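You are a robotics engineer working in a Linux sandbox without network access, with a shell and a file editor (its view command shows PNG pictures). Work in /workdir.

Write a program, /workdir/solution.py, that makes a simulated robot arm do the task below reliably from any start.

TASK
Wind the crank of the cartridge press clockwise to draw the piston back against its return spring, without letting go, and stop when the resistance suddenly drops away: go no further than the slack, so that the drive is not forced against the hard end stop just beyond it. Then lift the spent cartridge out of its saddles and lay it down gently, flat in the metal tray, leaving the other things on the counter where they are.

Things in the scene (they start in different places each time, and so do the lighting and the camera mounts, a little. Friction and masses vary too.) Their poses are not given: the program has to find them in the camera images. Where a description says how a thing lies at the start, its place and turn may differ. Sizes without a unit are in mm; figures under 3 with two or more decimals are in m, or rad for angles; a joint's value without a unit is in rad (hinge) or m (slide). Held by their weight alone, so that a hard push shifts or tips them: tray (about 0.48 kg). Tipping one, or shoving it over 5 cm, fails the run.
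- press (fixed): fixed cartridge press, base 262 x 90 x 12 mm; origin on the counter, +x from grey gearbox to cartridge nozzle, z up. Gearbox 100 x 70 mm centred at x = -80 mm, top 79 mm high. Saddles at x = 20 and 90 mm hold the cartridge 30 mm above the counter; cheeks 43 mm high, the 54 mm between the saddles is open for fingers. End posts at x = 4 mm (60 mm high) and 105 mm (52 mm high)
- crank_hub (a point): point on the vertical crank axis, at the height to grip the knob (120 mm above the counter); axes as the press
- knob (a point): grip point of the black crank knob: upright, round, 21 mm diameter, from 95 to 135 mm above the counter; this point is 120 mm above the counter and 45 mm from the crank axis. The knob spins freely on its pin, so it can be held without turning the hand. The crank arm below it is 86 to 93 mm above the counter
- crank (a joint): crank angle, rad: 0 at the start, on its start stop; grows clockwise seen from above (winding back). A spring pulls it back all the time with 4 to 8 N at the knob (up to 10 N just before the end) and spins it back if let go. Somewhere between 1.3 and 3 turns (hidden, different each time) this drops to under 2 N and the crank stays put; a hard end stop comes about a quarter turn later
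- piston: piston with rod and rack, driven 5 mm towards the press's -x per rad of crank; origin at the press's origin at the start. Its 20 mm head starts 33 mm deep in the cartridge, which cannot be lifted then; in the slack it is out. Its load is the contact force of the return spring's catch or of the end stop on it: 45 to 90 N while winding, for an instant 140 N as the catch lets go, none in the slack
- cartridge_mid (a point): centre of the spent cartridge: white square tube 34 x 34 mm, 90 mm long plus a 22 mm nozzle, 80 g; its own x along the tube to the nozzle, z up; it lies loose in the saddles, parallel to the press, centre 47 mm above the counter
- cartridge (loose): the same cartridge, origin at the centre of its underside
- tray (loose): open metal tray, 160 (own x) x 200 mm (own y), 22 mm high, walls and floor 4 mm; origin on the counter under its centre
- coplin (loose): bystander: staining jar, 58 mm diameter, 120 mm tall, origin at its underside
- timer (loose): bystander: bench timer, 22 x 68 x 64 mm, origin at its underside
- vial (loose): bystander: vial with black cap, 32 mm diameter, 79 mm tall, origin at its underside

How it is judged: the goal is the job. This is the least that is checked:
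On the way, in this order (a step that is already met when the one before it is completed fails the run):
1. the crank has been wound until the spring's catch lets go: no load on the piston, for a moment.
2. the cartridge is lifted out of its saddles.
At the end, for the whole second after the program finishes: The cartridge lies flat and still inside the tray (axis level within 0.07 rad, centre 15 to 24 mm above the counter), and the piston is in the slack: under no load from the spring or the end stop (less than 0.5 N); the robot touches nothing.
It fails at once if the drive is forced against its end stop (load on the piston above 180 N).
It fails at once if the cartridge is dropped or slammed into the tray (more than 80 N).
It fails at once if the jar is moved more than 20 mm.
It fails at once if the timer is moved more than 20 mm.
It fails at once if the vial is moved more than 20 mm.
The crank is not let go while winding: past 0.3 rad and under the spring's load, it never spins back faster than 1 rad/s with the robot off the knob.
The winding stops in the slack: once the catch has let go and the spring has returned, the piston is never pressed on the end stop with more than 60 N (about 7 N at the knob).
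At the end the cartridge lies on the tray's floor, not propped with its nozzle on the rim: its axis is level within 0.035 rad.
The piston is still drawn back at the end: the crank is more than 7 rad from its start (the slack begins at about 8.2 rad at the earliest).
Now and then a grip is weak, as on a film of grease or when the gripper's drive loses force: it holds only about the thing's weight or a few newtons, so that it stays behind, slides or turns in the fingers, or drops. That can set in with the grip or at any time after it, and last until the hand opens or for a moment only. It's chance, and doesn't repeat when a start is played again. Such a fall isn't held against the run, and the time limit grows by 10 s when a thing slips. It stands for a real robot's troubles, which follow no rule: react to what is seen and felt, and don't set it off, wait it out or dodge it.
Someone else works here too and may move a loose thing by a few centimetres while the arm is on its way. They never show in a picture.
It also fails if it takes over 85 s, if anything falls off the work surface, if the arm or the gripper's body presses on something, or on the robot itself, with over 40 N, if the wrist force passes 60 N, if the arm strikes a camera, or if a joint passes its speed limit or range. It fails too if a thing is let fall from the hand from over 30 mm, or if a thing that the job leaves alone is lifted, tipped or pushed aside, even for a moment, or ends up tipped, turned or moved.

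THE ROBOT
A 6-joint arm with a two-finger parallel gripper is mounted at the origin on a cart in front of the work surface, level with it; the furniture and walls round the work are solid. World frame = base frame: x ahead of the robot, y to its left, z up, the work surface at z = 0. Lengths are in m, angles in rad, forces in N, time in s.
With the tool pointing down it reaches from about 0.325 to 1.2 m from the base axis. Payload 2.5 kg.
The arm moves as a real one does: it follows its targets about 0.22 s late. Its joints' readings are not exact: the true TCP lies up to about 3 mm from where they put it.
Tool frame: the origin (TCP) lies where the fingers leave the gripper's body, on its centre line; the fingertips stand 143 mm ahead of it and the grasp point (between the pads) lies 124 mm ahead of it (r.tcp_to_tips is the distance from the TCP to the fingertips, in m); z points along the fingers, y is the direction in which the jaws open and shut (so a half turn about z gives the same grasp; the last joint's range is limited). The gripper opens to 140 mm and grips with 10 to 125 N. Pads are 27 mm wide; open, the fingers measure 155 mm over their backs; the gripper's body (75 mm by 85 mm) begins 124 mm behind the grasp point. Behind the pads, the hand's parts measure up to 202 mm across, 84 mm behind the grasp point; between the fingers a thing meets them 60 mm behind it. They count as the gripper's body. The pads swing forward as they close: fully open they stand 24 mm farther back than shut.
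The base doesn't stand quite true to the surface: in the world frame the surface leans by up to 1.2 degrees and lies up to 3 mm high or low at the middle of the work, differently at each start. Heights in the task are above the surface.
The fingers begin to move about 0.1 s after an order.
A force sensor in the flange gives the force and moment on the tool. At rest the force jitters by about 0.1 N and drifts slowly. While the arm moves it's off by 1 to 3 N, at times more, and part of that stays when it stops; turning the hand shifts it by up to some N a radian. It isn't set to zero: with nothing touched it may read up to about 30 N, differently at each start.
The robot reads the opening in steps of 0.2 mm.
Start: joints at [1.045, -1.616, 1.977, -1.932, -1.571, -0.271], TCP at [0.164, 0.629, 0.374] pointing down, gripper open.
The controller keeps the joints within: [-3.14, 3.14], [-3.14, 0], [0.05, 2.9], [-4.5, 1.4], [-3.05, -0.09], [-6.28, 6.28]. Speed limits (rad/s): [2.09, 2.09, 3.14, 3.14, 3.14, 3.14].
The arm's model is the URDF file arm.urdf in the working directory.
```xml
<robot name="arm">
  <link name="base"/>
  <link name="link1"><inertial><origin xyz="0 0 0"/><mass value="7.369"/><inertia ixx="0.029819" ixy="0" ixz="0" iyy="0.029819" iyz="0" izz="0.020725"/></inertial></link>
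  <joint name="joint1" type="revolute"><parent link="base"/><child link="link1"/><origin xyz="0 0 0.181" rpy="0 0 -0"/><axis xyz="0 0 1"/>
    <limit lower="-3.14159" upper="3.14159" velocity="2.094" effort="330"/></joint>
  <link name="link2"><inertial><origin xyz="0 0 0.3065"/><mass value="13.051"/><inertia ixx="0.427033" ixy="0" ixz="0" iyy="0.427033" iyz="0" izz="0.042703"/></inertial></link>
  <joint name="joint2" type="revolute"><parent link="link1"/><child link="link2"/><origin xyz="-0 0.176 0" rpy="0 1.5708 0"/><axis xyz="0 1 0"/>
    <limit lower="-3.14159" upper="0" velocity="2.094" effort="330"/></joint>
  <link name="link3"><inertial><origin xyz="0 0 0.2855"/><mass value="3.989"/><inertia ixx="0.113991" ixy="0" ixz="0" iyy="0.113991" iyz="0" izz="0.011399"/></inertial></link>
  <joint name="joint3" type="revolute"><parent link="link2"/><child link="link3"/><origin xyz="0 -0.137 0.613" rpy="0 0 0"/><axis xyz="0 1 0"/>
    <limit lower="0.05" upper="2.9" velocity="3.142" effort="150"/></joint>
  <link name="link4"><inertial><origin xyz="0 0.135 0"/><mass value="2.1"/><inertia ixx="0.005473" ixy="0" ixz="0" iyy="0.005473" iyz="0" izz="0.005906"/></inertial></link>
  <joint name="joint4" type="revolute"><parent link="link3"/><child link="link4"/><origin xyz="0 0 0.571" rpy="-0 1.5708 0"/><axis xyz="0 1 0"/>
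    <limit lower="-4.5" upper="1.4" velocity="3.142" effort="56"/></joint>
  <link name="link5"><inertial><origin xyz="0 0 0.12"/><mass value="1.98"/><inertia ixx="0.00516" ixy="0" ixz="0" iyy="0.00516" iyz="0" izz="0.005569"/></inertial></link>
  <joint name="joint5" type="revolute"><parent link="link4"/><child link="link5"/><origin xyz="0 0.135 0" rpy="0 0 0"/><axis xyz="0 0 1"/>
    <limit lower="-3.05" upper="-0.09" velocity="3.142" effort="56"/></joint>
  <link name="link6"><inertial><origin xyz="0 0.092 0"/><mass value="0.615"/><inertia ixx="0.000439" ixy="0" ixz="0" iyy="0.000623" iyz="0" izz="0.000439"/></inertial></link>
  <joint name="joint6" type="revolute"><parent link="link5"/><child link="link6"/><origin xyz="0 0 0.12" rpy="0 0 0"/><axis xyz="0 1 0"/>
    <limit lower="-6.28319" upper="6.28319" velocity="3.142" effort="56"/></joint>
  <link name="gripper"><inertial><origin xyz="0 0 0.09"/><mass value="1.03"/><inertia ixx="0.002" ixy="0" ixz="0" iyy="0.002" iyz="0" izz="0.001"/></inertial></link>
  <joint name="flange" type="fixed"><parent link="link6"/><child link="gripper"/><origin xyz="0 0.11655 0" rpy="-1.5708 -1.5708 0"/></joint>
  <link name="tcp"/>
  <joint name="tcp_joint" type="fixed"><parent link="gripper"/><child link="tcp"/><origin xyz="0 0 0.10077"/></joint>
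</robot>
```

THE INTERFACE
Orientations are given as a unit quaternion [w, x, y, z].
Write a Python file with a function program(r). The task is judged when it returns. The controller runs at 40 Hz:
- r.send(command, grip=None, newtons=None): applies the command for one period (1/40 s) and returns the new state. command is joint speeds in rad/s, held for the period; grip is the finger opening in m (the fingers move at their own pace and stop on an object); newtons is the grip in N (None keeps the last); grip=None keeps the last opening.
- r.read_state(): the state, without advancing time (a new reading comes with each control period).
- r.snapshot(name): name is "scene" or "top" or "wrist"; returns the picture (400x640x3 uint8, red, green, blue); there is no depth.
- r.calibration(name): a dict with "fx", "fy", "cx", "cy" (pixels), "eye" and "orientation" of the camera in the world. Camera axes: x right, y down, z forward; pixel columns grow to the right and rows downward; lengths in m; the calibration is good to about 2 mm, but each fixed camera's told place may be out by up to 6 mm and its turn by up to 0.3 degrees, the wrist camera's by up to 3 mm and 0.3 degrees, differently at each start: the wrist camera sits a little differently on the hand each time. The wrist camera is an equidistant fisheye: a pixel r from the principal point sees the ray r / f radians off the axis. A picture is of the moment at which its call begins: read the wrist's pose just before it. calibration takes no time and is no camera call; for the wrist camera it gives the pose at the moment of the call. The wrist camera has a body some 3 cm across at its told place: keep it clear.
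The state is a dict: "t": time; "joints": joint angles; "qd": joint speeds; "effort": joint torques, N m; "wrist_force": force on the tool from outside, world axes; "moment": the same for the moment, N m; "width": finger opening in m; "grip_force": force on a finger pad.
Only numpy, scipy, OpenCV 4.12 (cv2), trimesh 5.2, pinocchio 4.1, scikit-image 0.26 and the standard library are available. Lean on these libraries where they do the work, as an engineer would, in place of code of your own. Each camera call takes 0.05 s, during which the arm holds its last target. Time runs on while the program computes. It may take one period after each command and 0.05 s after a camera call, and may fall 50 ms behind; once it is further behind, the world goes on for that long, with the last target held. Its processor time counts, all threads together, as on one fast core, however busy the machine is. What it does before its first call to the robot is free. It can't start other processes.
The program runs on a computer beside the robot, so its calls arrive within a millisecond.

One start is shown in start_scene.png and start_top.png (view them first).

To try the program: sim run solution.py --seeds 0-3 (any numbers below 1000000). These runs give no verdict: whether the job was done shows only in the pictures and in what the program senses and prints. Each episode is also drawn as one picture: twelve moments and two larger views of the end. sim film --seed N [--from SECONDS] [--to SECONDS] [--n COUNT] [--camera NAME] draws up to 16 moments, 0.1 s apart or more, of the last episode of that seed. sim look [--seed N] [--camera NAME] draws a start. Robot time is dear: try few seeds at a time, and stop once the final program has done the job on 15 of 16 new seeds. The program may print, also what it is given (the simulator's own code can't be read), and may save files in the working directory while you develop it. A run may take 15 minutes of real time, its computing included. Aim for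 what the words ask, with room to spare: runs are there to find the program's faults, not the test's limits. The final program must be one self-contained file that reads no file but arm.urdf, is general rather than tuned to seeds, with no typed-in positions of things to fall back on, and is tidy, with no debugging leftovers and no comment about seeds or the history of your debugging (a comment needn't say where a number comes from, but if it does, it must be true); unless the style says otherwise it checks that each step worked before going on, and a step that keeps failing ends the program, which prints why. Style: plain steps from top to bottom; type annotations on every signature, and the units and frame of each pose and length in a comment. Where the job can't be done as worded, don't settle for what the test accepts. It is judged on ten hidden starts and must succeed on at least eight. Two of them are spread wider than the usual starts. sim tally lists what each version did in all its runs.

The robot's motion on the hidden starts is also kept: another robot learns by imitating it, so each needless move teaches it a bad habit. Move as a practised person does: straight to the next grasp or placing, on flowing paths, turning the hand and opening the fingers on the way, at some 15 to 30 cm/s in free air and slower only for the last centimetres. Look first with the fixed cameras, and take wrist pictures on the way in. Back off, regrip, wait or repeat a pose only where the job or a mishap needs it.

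View /workdir/start_scene.png

View /workdir/start_top.png

```bash
cd /workdir; ls -la; sim --help; sim run --help; sim look --help; sim film --help; nproc; python --version
```

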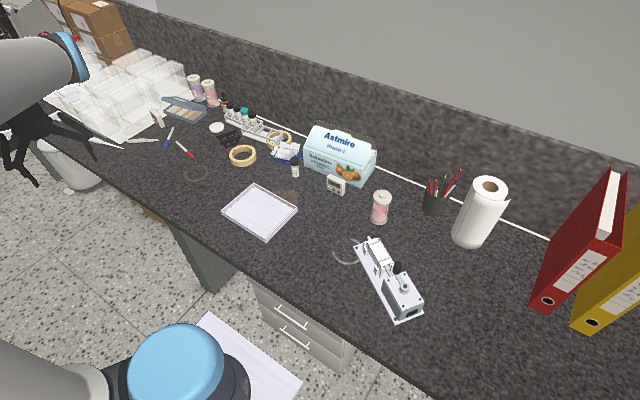

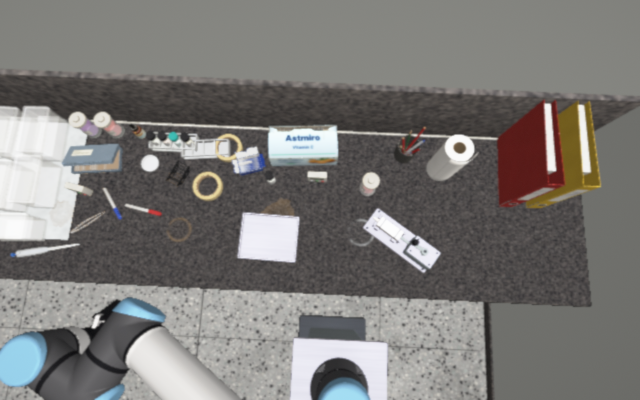

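```text
total 800
drwxr-xr-x  3 agent agent   4096 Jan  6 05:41 .
drwxr-xr-x 23 root  root    4096 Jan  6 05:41 ..
-rw-r--r--  1 agent agent   2862 Jan  1  1970 arm.urdf
drwxr-xr-x  2 agent agent   4096 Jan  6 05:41 pics
-rw-r--r--  1 agent agent 491937 Jan  1  1970 start_scene.png
-rw-r--r--  1 agent agent 304637 Jan  1  1970 start_top.png
usage: sim [-h] {run,look,film,tally} ...

positional arguments:
  {run,look,film,tally}

options:
  -h, --help            show this help message and exit
usage: sim run [-h] [--seeds SEEDS] [--film] program

positional arguments:
  program

options:
  -h, --help     show this help message and exit
  --seeds SEEDS
  --film
usage: sim look [-h] [--seed SEED] [--camera CAMERA]

options:
  -h, --help       show this help message and exit
  --seed SEED
  --camera CAMERA
usage: sim film [-h] [--seed SEED] [--from START] [--to STOP] [--n N]
                [--camera CAMERA]

options:
  -h, --help       show this help message and exit
  --seed SEED
  --from START
  --to STOP
  --n N
  --camera CAMERA
4
Python 3.13.15
```

```bash
cd /workdir; for s in 0 1 2 3 4 5; do sim look --seed $s --camera top; sim look --seed $s --camera scene; done; sim look --seed 0 --camera wrist; ls -la pics
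```

```text
picture: /workdir/pics/look_1.png
picture: /workdir/pics/look_2.png
picture: /workdir/pics/look_3.png
picture: /workdir/pics/look_4.png
picture: /workdir/pics/look_5.png
picture: /workdir/pics/look_6.png
picture: /workdir/pics/look_7.png
picture: /workdir/pics/look_8.png
picture: /workdir/pics/look_9.png
picture: /workdir/pics/look_10.png
picture: /workdir/pics/look_11.png
picture: /workdir/pics/look_12.png
picture: /workdir/pics/look_13.png
total 5196
drwxr-xr-x 2 agent agent   4096 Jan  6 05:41 .
drwxr-xr-x 3 agent agent   4096 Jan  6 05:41 ..
-rw-r--r-- 1 agent agent 304395 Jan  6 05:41 look_1.png
-rw-r--r-- 1 agent agent 503874 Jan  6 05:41 look_10.png
-rw-r--r-- 1 agent agent 310176 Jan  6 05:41 look_11.png
-rw-r--r-- 1 agent agent 508910 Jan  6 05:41 look_12.png
-rw-r--r-- 1 agent agent 408875 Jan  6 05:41 look_13.png
-rw-r--r-- 1 agent agent 492471 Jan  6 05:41 look_2.png
-rw-r--r-- 1 agent agent 312535 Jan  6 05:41 look_3.png
-rw-r--r-- 1 agent agent 506299 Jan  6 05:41 look_4.png
-rw-r--r-- 1 agent agent 310082 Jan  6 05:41 look_5.png
-rw-r--r-- 1 agent agent 508404 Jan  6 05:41 look_6.png
-rw-r--r-- 1 agent agent 306867 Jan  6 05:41 look_7.png
-rw-r--r-- 1 agent agent 502506 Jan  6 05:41 look_8.png
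-rw-r--r-- 1 agent agent 308596 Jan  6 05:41 look_9.png
```

```bash
cd /workdir; mkdir -p dev; python -c "
import cv2,numpy as np
I=[cv2.imread(f'pics/look_{i}.png') for i in range(1,13)]
cv2.imwrite('dev/m.png',np.vstack([np.hstack(I[0:6:2]),np.hstack(I[1:6:2]),np.hstack(I[6:12:2]),np.hstack(I[7:12:2])]))"
```

View /workdir/dev/m.png

View /workdir/pics/look_13.png

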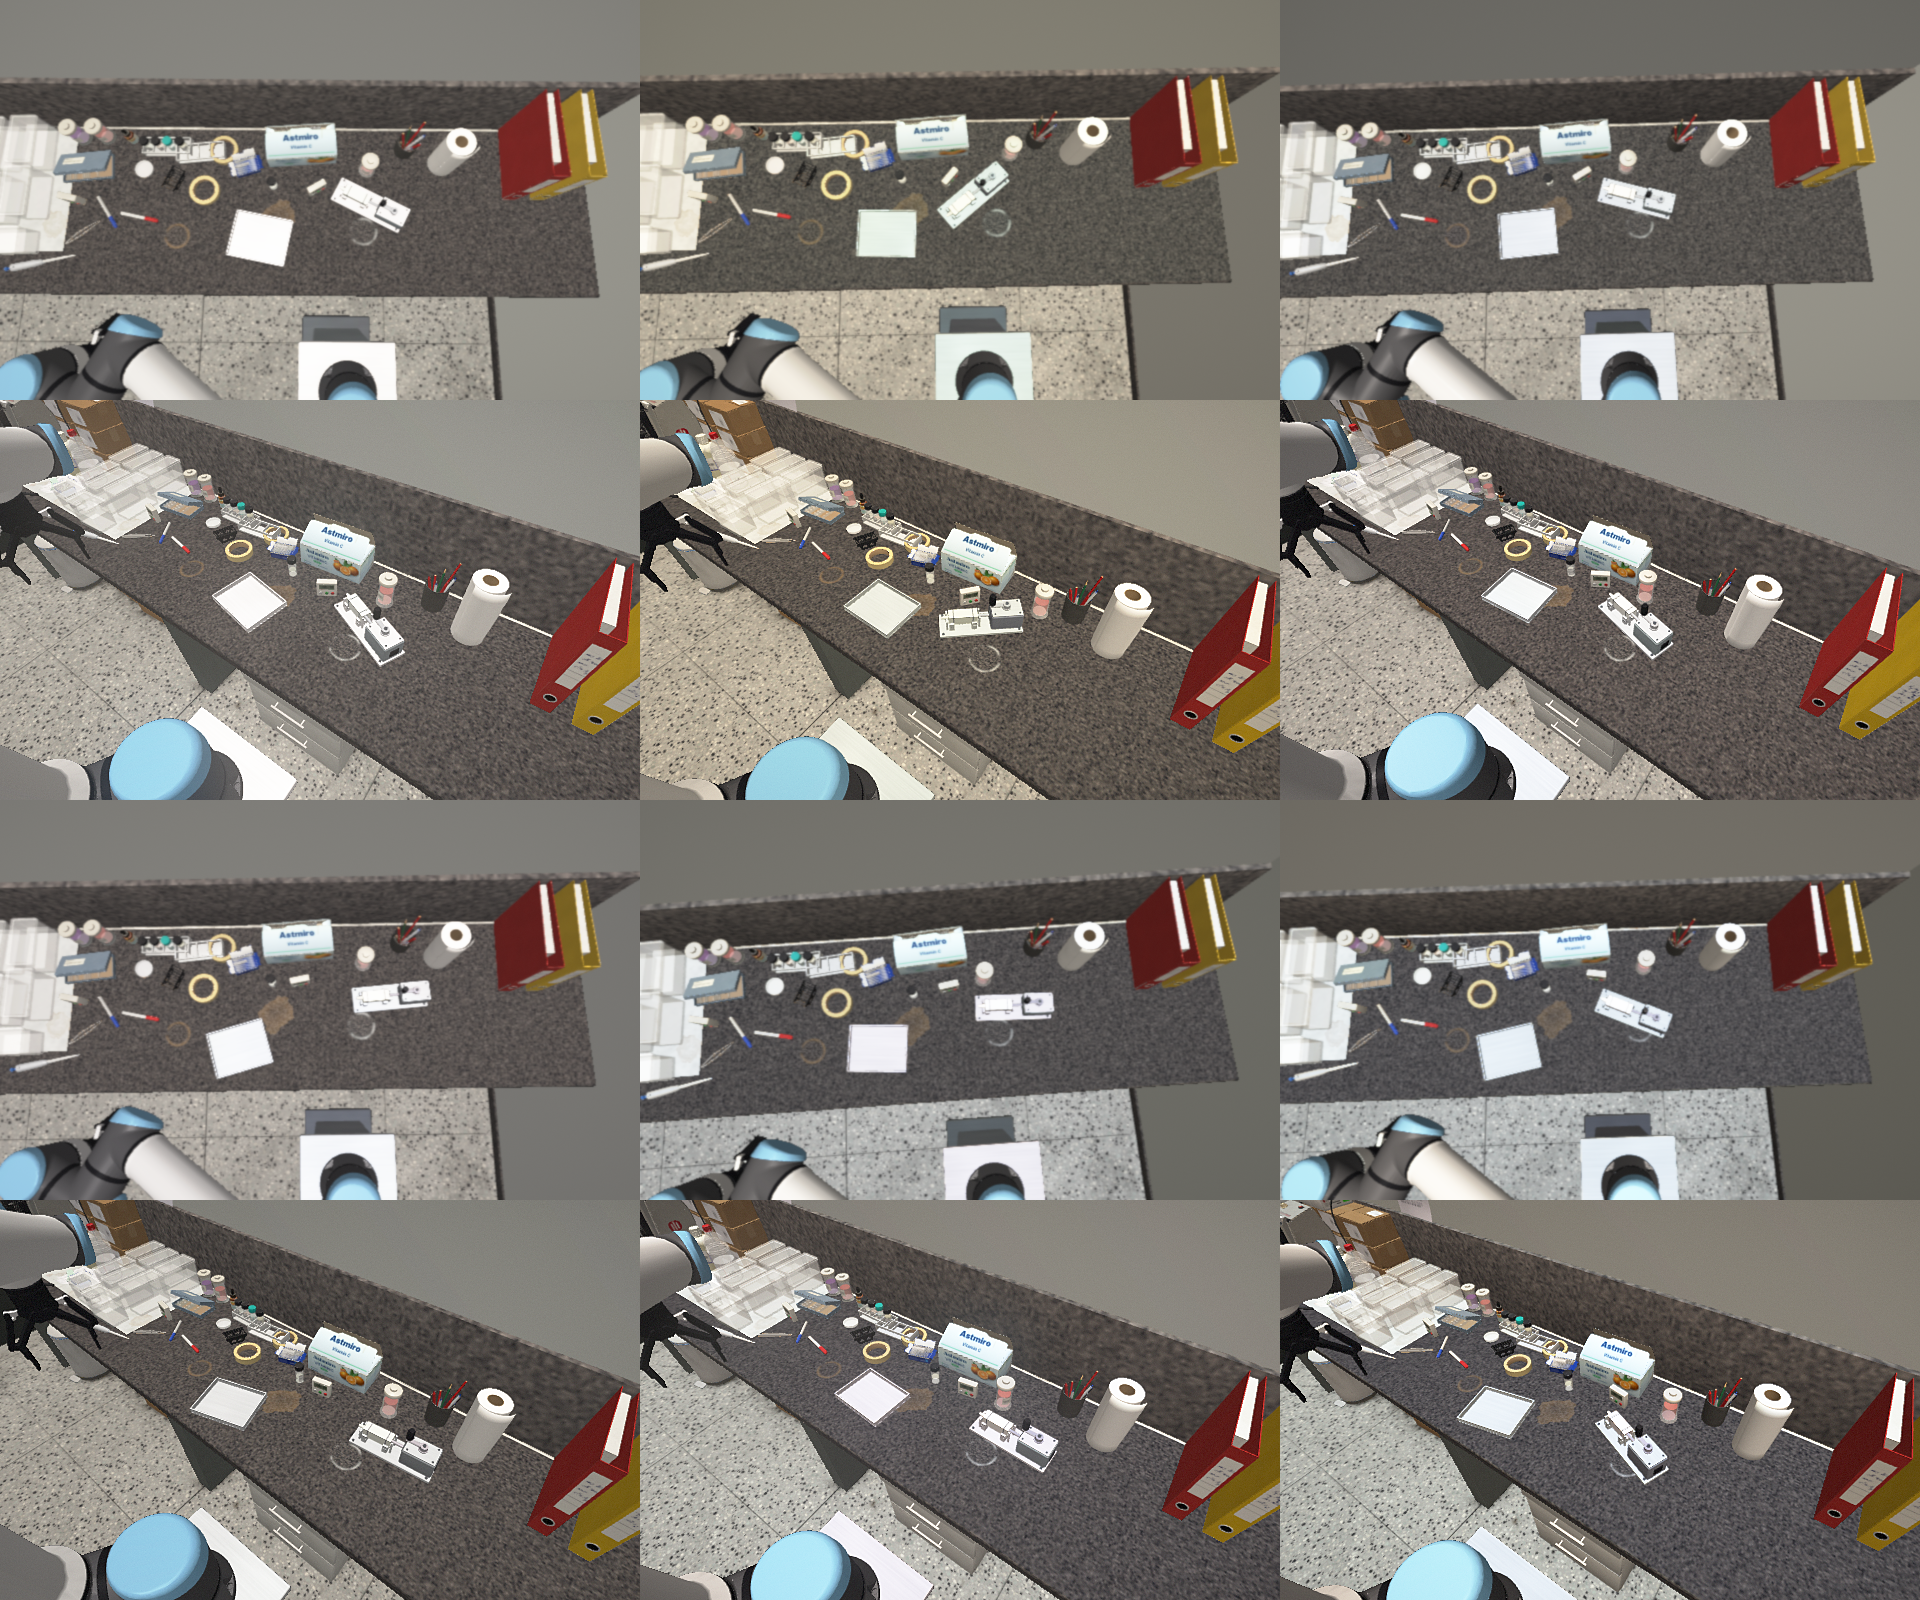

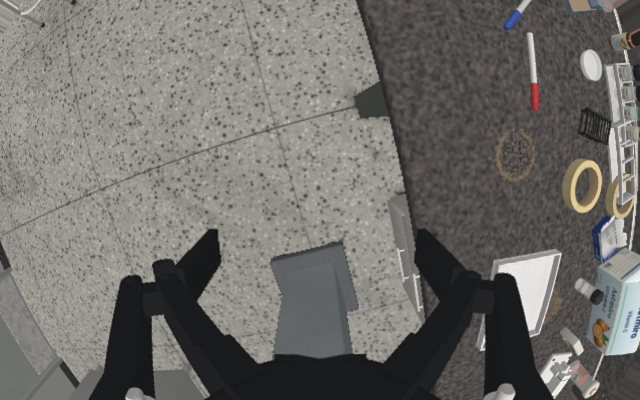

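```bash
cd /workdir; cat > dev/p0.py <<'E'
import numpy as np, pickle, time, os, glob
def program(r):
    d={'s':r.read_state()}
    for n in ('top','scene','wrist'):
        d[n+'_c']=r.calibration(n); d[n]=r.snapshot(n)
    k=len(glob.glob('dev/start_*.pkl'))
    pickle.dump(d,open(f'dev/start_{time.time_ns()}.pkl','wb'))
    print(d['s'],[d[n+'_c'] for n in ('top','scene','wrist')],r.tcp_to_tips)
E
time sim run dev/p0.py --seeds 0-1; ls dev
```

```text
seed 0: ran (1.45 s)
  peaks (forces smoothed over 0.04 s; joint_speed as a share of its limit): {'wrist_N': 0.03, 'joint_speed': 0.0}
  printed:
    {'t': 0.0, 'joints': array([ 1.0449985 , -1.61630057,  1.97740285, -1.93189938, -1.57080023,
           -0.27100364]), 'qd': array([ 7.25128789e-04, -4.36848322e-04, -1.40351027e-03, -9.30369971e-04,
           -1.11577082e-03, -5.66366555e-05]), 'effort': array([ 1.09064982e-01, -4.09394844e+01, -4.44455401e+01, -4.30044386e+00,
           -3.01095315e-02,  2.47009327e-02]), 'wrist_force': array([  3.84903467,   7.30833858, -12.23575705]), 'moment': array([ 0.18944202, -0.23323048, -0.07876546]), 'grip_force': 0.0, 'width': 0.140033} [{'fx': 397.17790415908473, 'fy': 397.17790415908473, 'cx': 318.2834228511556, 'cy': 201.52972887489352, 'eye': array([0.3496584 , 0.08409079, 1.38802769]), 'orientation': array([-0.07321505,  0.70421779, -0.70301702,  0.06696211])}, {'fx': 349.62715042508404, 'fy': 349.62715042508404, 'cx': 320.5986949428173, 'cy': 195.41196151532338, 'eye': array([ 0.00219298, -0.35779732,  0.88384938]), 'orientation': array([-0.3260859 ,  0.82100506, -0.44212372,  0.15538754])}, {'fx': 309.70691628693146, 'fy': 309.70691628693146, 'cx': 316.1640566957275, 'cy': 200.954265973914, 'eye': array([0.18445369, 0.70663979, 0.45462535]), 'orientation': array([ 0.12089015,  0.98448961, -0.12622011, -0.01530584])}] 0.1431
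seed 1: ran (1.45 s)
  peaks (forces smoothed over 0.04 s; joint_speed as a share of its limit): {'wrist_N': 0.03, 'joint_speed': 0.0}
  printed:
    {'t': 0.0, 'joints': array([ 1.04500047, -1.6162991 ,  1.97740009, -1.93190148, -1.57079962,
           -0.27099904]), 'qd': array([-2.13911389e-04,  5.60407077e-04, -1.39223702e-03, -2.74676200e-05,
            1.72047632e-03,  1.01083710e-03]), 'effort': array([-8.31777708e-01, -3.95219538e+01, -4.47422296e+01, -4.33462352e+00,
            1.95006934e-02,  5.75810301e-02]), 'wrist_force': array([ 1.06360434, -7.03106903, -3.15687726]), 'moment': array([-0.07197666,  0.02819791, -0.07336823]), 'grip_force': 0.0, 'width': 0.140033} [{'fx': 397.17790415908473, 'fy': 397.17790415908473, 'cx': 318.2834228511556, 'cy': 201.52972887489352, 'eye': array([0.37184987, 0.09036463, 1.38446749]), 'orientation': array([ 0.05351993, -0.69832299,  0.71141738, -0.05801663])}, {'fx': 349.62715042508404, 'fy': 349.62715042508404, 'cx': 320.5986949428173, 'cy': 195.41196151532338, 'eye': array([ 0.0328541 , -0.32857005,  0.89827003]), 'orientation': array([-0.31954168,  0.82719556, -0.43360085,  0.16009659])}, {'fx': 309.70691628693146, 'fy': 309.70691628693146, 'cx': 316.1640566957275, 'cy': 200.954265973914, 'eye': array([0.18445244, 0.7066403 , 0.45462396]), 'orientation': array([ 0.1208901 ,  0.98448963, -0.12622002, -0.0153058 ])}] 0.1431
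2 run
m.png
p0.py
start_1799214105820359162.pkl
start_1799214105931033351.pkl

real	0m2.965s
user	0m0.021s
sys	0m0.008s
```

```bash
cd /workdir; cat > dev/util.py <<'E'
import numpy as np, cv2, pickle, glob
from scipy.spatial.transform import Rotation as Rot
def Rc(c): return Rot.from_quat(np.roll(c['orientation'],-1)).as_matrix()
def proj(c,P,fish=False):
    p=(P-c['eye'])@Rc(c)
    if fish:
        r=np.hypot(p[...,0],p[...,1]); s=np.arctan2(r,p[...,2])/np.maximum(r,1e-9)
    else: s=1/p[...,2]
    return np.stack([c['cx']+c['fx']*p[...,0]*s,c['cy']+c['fy']*p[...,1]*s],-1)
def rect(img,c,z,x0,x1,y0,y1,res,fish=False):
    X,Y=np.meshgrid(np.arange(x1,x0,-res),np.arange(y1,y0,-res),indexing='ij')
    uv=proj(c,np.stack([X,Y,X*0+z],-1),fish).astype(np.float32)
    return cv2.remap(img,uv[...,0],uv[...,1],cv2.INTER_CUBIC)
E
cd dev; python -c "
from util import *
o=[]
for f in sorted(glob.glob('start_*.pkl')):
    d=pickle.load(open(f,'rb'))
    o.append(np.hstack([rect(d[n],d[n+'_c'],0.012,0.4,1.0,-0.4,0.5,0.001) for n in ('top','scene')]))
cv2.imwrite('m.png',np.vstack(o)[...,::-1])"
```

View /workdir/dev/m.png

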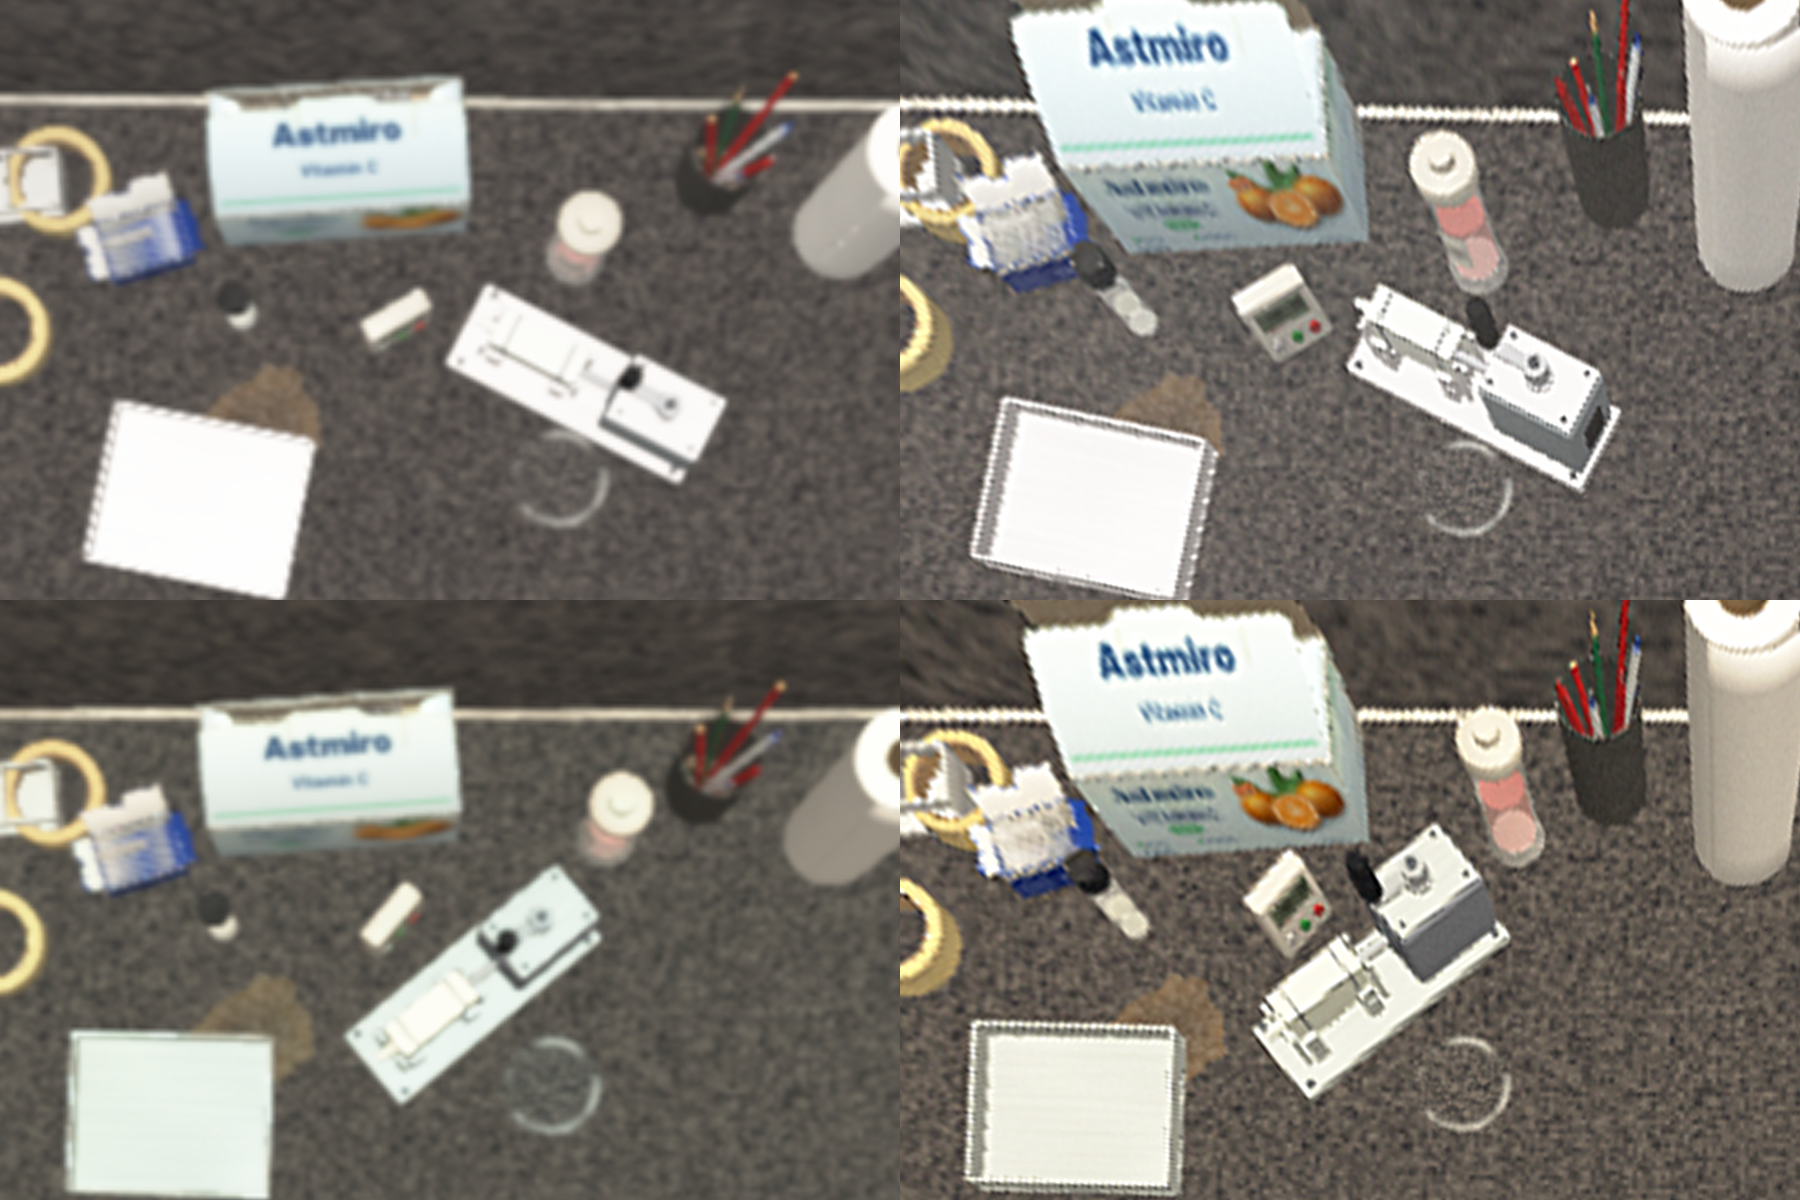

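```bash
cd /workdir; cat > dev/p1.py <<'E'
import numpy as np, pickle, pinocchio as pin
from scipy.spatial.transform import Rotation as Rot
M=pin.buildModelFromUrdf('arm.urdf'); D=M.createData(); F=M.getFrameId('tcp')
def fk(q):
    pin.framesForwardKinematics(M,D,q); T=D.oMf[F]; return T.translation+0.124*T.rotation[:,2],T.rotation.copy()
def ik(p,R,q):
    for _ in range(3):
        J=pin.computeFrameJacobian(M,D,q,F,pin.LOCAL_WORLD_ALIGNED); pin.framesForwardKinematics(M,D,q);T=D.oMf[F]
        q=q+np.linalg.solve(J,np.r_[p-0.124*R[:,2]-T.translation,pin.log3(R@T.rotation.T)])
    return q
def down(a): return np.array([[np.cos(a),np.sin(a),0],[np.sin(a),-np.cos(a),0],[0,0,-1]])
def program(r):
    q=r.read_state()['joints'].copy(); p,R=fk(q); print(p,R); a=np.arctan2(R[1,0],R[0,0]); log=[]; pics=[]
    c=r.calibration('wrist'); print((c['eye']-p)@R, R.T@Rot.from_quat(np.roll(c['orientation'],-1)).as_matrix())
    S=dict(q=q,p=p,a=a)
    def step(p,a,g=None):
        qn=ik(p,down(a),S['q']); s=r.send((qn-S['q'])*40,grip=g); S.update(q=qn,p=p,a=a); log.append(dict(s,qt=qn,pt=p,pm=fk(s['joints'])[0]))
    def move(p1,a1,T,g=None):
        p0,a0=S['p'],S['a']
        for u in np.linspace(0,1,int(T*40)+1)[1:]:
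            u=u**3*(10-15*u+6*u*u); step(p0+(p1-p0)*u,a0+(a1-a0)*u,g)
    def pic():
        for _ in range(20): step(S['p'],S['a'])
        pics.append((r.read_state(),r.calibration('wrist'),r.snapshot('wrist')))
    y=np.radians(60.5); ex=np.array([np.cos(y),np.sin(y),0]); o=np.array([.617,-.086,0]); z=np.array([0,0,1.])
    flip=0 if abs(a-y)<1.5 else (np.pi if a>y else -np.pi)
    y+=flip
    move(np.array([.5,.2,.24]),a,2,0.05); pic()
    move(o-.035*ex+.24*z,y,1.6); pic()
    move(o-.035*ex+.18*z,y,.7); pic()
    c=S['p']-.045*ex; th=0
    for i in range(160):
        th+=min(2.2,i*.1)/40; step(c+.045*np.array([np.cos(np.radians(60.5)-th),np.sin(np.radians(60.5)-th),0]),y)
    pic()
    move(o+.055*ex+.18*z,y,1.); pic()
    pickle.dump((log,pics),open('dev/p1.pkl','wb'))
E
sim run dev/p1.py --seeds 0; cd dev; python -c "
from util import *
log,pics=pickle.load(open('p1.pkl','rb'))
I=[cv2.resize(p[2],None,fx=1.5,fy=1.5,interpolation=cv2.INTER_CUBIC) for p in pics]; I.append(I[0]*0)
cv2.imwrite('m.png',np.vstack([np.hstack(I[i:i+2]) for i in (0,2,4)])[...,::-1])"; python -c "import matplotlib"
```

View /workdir/dev/m.png

```text
seed 0: ran (13.35 s)
  peaks (forces smoothed over 0.04 s; joint_speed as a share of its limit): {'wrist_N': 1.19, 'joint_speed': 0.46}
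  printed:
    [0.16384209 0.62902326 0.25030529] [[ 2.52042684e-01  9.67716118e-01  3.63125303e-06]
     [ 9.67716118e-01 -2.52042684e-01 -8.56587555e-06]
     [-7.37410508e-06  5.67298835e-06 -1.00000000e+00]]
    [ 0.08030424  0.00038465 -0.20432054] [[-1.89020294e-04 -9.70304371e-01 -2.41887149e-01]
     [ 9.99999912e-01 -2.74103163e-04  3.18095528e-04]
     [-3.74951513e-04 -2.41887067e-01  9.70304337e-01]]
seed 0 drawn, picture: /workdir/pics/film_3_0.png
1 run
Traceback (most recent call last):
  File "<string>", line 1, in <module>
    import matplotlib
ModuleNotFoundError: No module named 'matplotlib'
```

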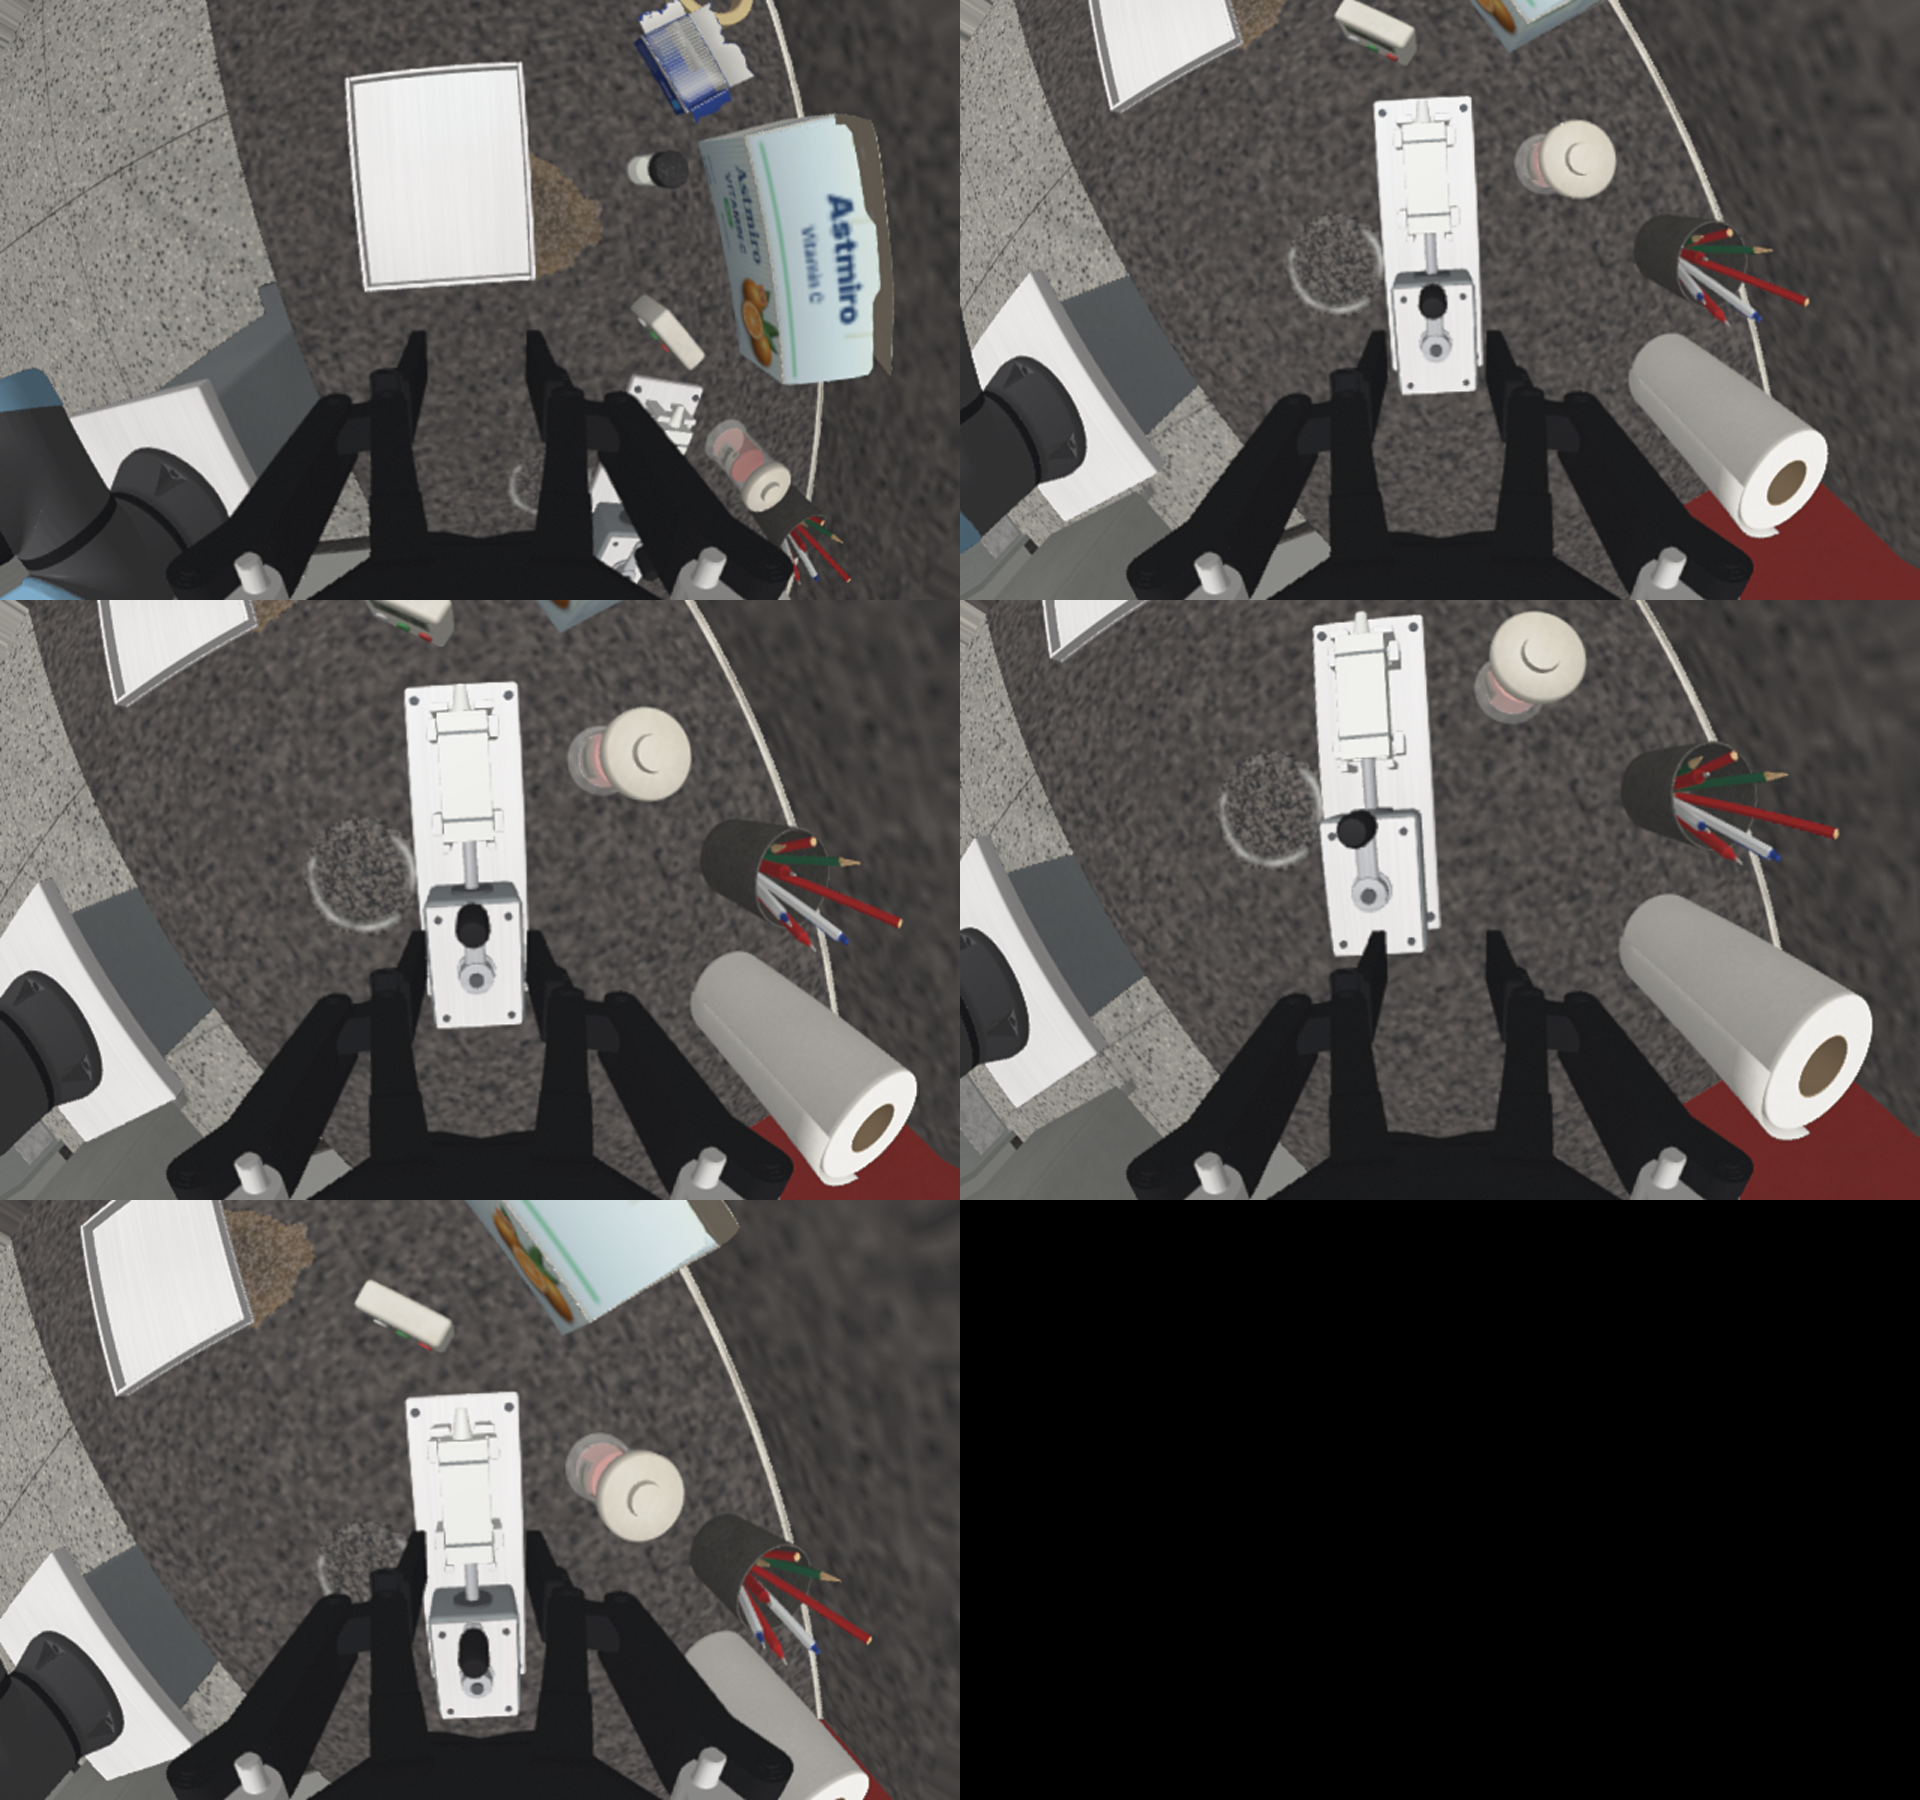

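```bash
cd /workdir/dev; cat >> util.py <<'E'
def plot(series,W=1800,H=260):
    out=[]
    cols=[(0,0,220),(0,150,0),(220,0,0),(0,0,0),(0,150,200)]
    for name,t,Y in series:
        Y=np.asarray(Y,float).reshape(len(t),-1); t=np.asarray(t); im=np.full((H,W,3),255,np.uint8)
        lo,hi=np.nanmin(Y),np.nanmax(Y)+1e-9
        st=10**np.floor(np.log10((hi-lo)/2)); st*=(1 if (hi-lo)/st<11 else 2)
        fy=lambda v:(H-15-(v-lo)/(hi-lo)*(H-30)); fx=lambda v:50+(v-t[0])/(t[-1]-t[0])*(W-60)
        for v in np.arange(np.ceil(lo/st)*st,hi,st):
            cv2.line(im,(50,int(fy(v))),(W,int(fy(v))),(220,220,220)); cv2.putText(im,f'{v:.3g}',(0,int(fy(v))+4),0,.4,(0,0,0))
        for v in np.arange(np.ceil(t[0]),t[-1]):
            cv2.line(im,(int(fx(v)),0),(int(fx(v)),H),(220,220,220)); cv2.putText(im,f'{v:.0f}',(int(fx(v)),H-2),0,.4,(0,0,0))
        for k in range(Y.shape[1]): cv2.polylines(im,[np.c_[fx(t),fy(Y[:,k])].astype(np.int32)],False,cols[k%5],1,cv2.LINE_AA)
        cv2.putText(im,name,(60,14),0,.55,(0,0,0)); out.append(im)
    cv2.imwrite('/workdir/dev/plot.png',np.vstack(out))
E
python -c "
from util import *
log,pics=pickle.load(open('p1.pkl','rb'))
g=lambda k:np.array([l[k] for l in log]); t=g('t')
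plot([('F',t,g('wrist_force')-g('wrist_force')[0]),('M',t,g('moment')-g('moment')[0]),('err',t,1e3*(g('pt')-g('pm'))),('w',t,g('width'))])
print(np.unique(np.round(np.diff(t),4),return_counts=True))
T=np.arange(t[0],t[-1],.025); idx=np.searchsorted(t,T+1e-6)-1
U=g('qt')[idx]; Y=np.stack([np.interp(T,t,g('joints')[:,j]) for j in range(6)],1)
from scipy.optimize import least_squares
from scipy.signal import lfilter
def mod(p,u):
    Tf=np.arange(T[0],T[-1],.001); x=np.interp(Tf-p[0],T,u)-u[0]
    for tau in p[1:]:
        a=np.exp(-.001/abs(tau)); x=lfilter([1-a],[1,-a],x)
    return np.interp(T,Tf,x)+u[0]
for j in (0,1,2,3,5):
    s=least_squares(lambda p:mod(p,U[:,j])-Y[:,j],[.1,.08,.03]); print(j,s.x,np.abs(s.fun).max())
o=[]
for z,i in ((0.012,2),(0.012,4),(0.079,2),(0.064,4)):
    o.append(rect(pics[i][2],pics[i][1],z,.5,.73,-.24,.07,.00035,True))
cv2.imwrite('m.png',np.vstack([np.hstack(o[:2]),np.hstack(o[2:])])[...,::-1])
"
```

View /workdir/dev/plot.png

View /workdir/dev/m.png

```text
(array([0.025, 0.075]), array([467,   4]))
0 [0.02218763 0.11787679 0.06972503] 0.00012627325756287
1 [0.02638546 0.12239358 0.06104412] 0.00017448304942035975
2 [0.02605508 0.12353657 0.0603796 ] 0.00019365973339802167
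3 [0.01844351 0.1210692  0.07024483] 7.876748657253962e-05
5 [0.02005034 0.12165218 0.06809702] 0.00010550178139578925
```

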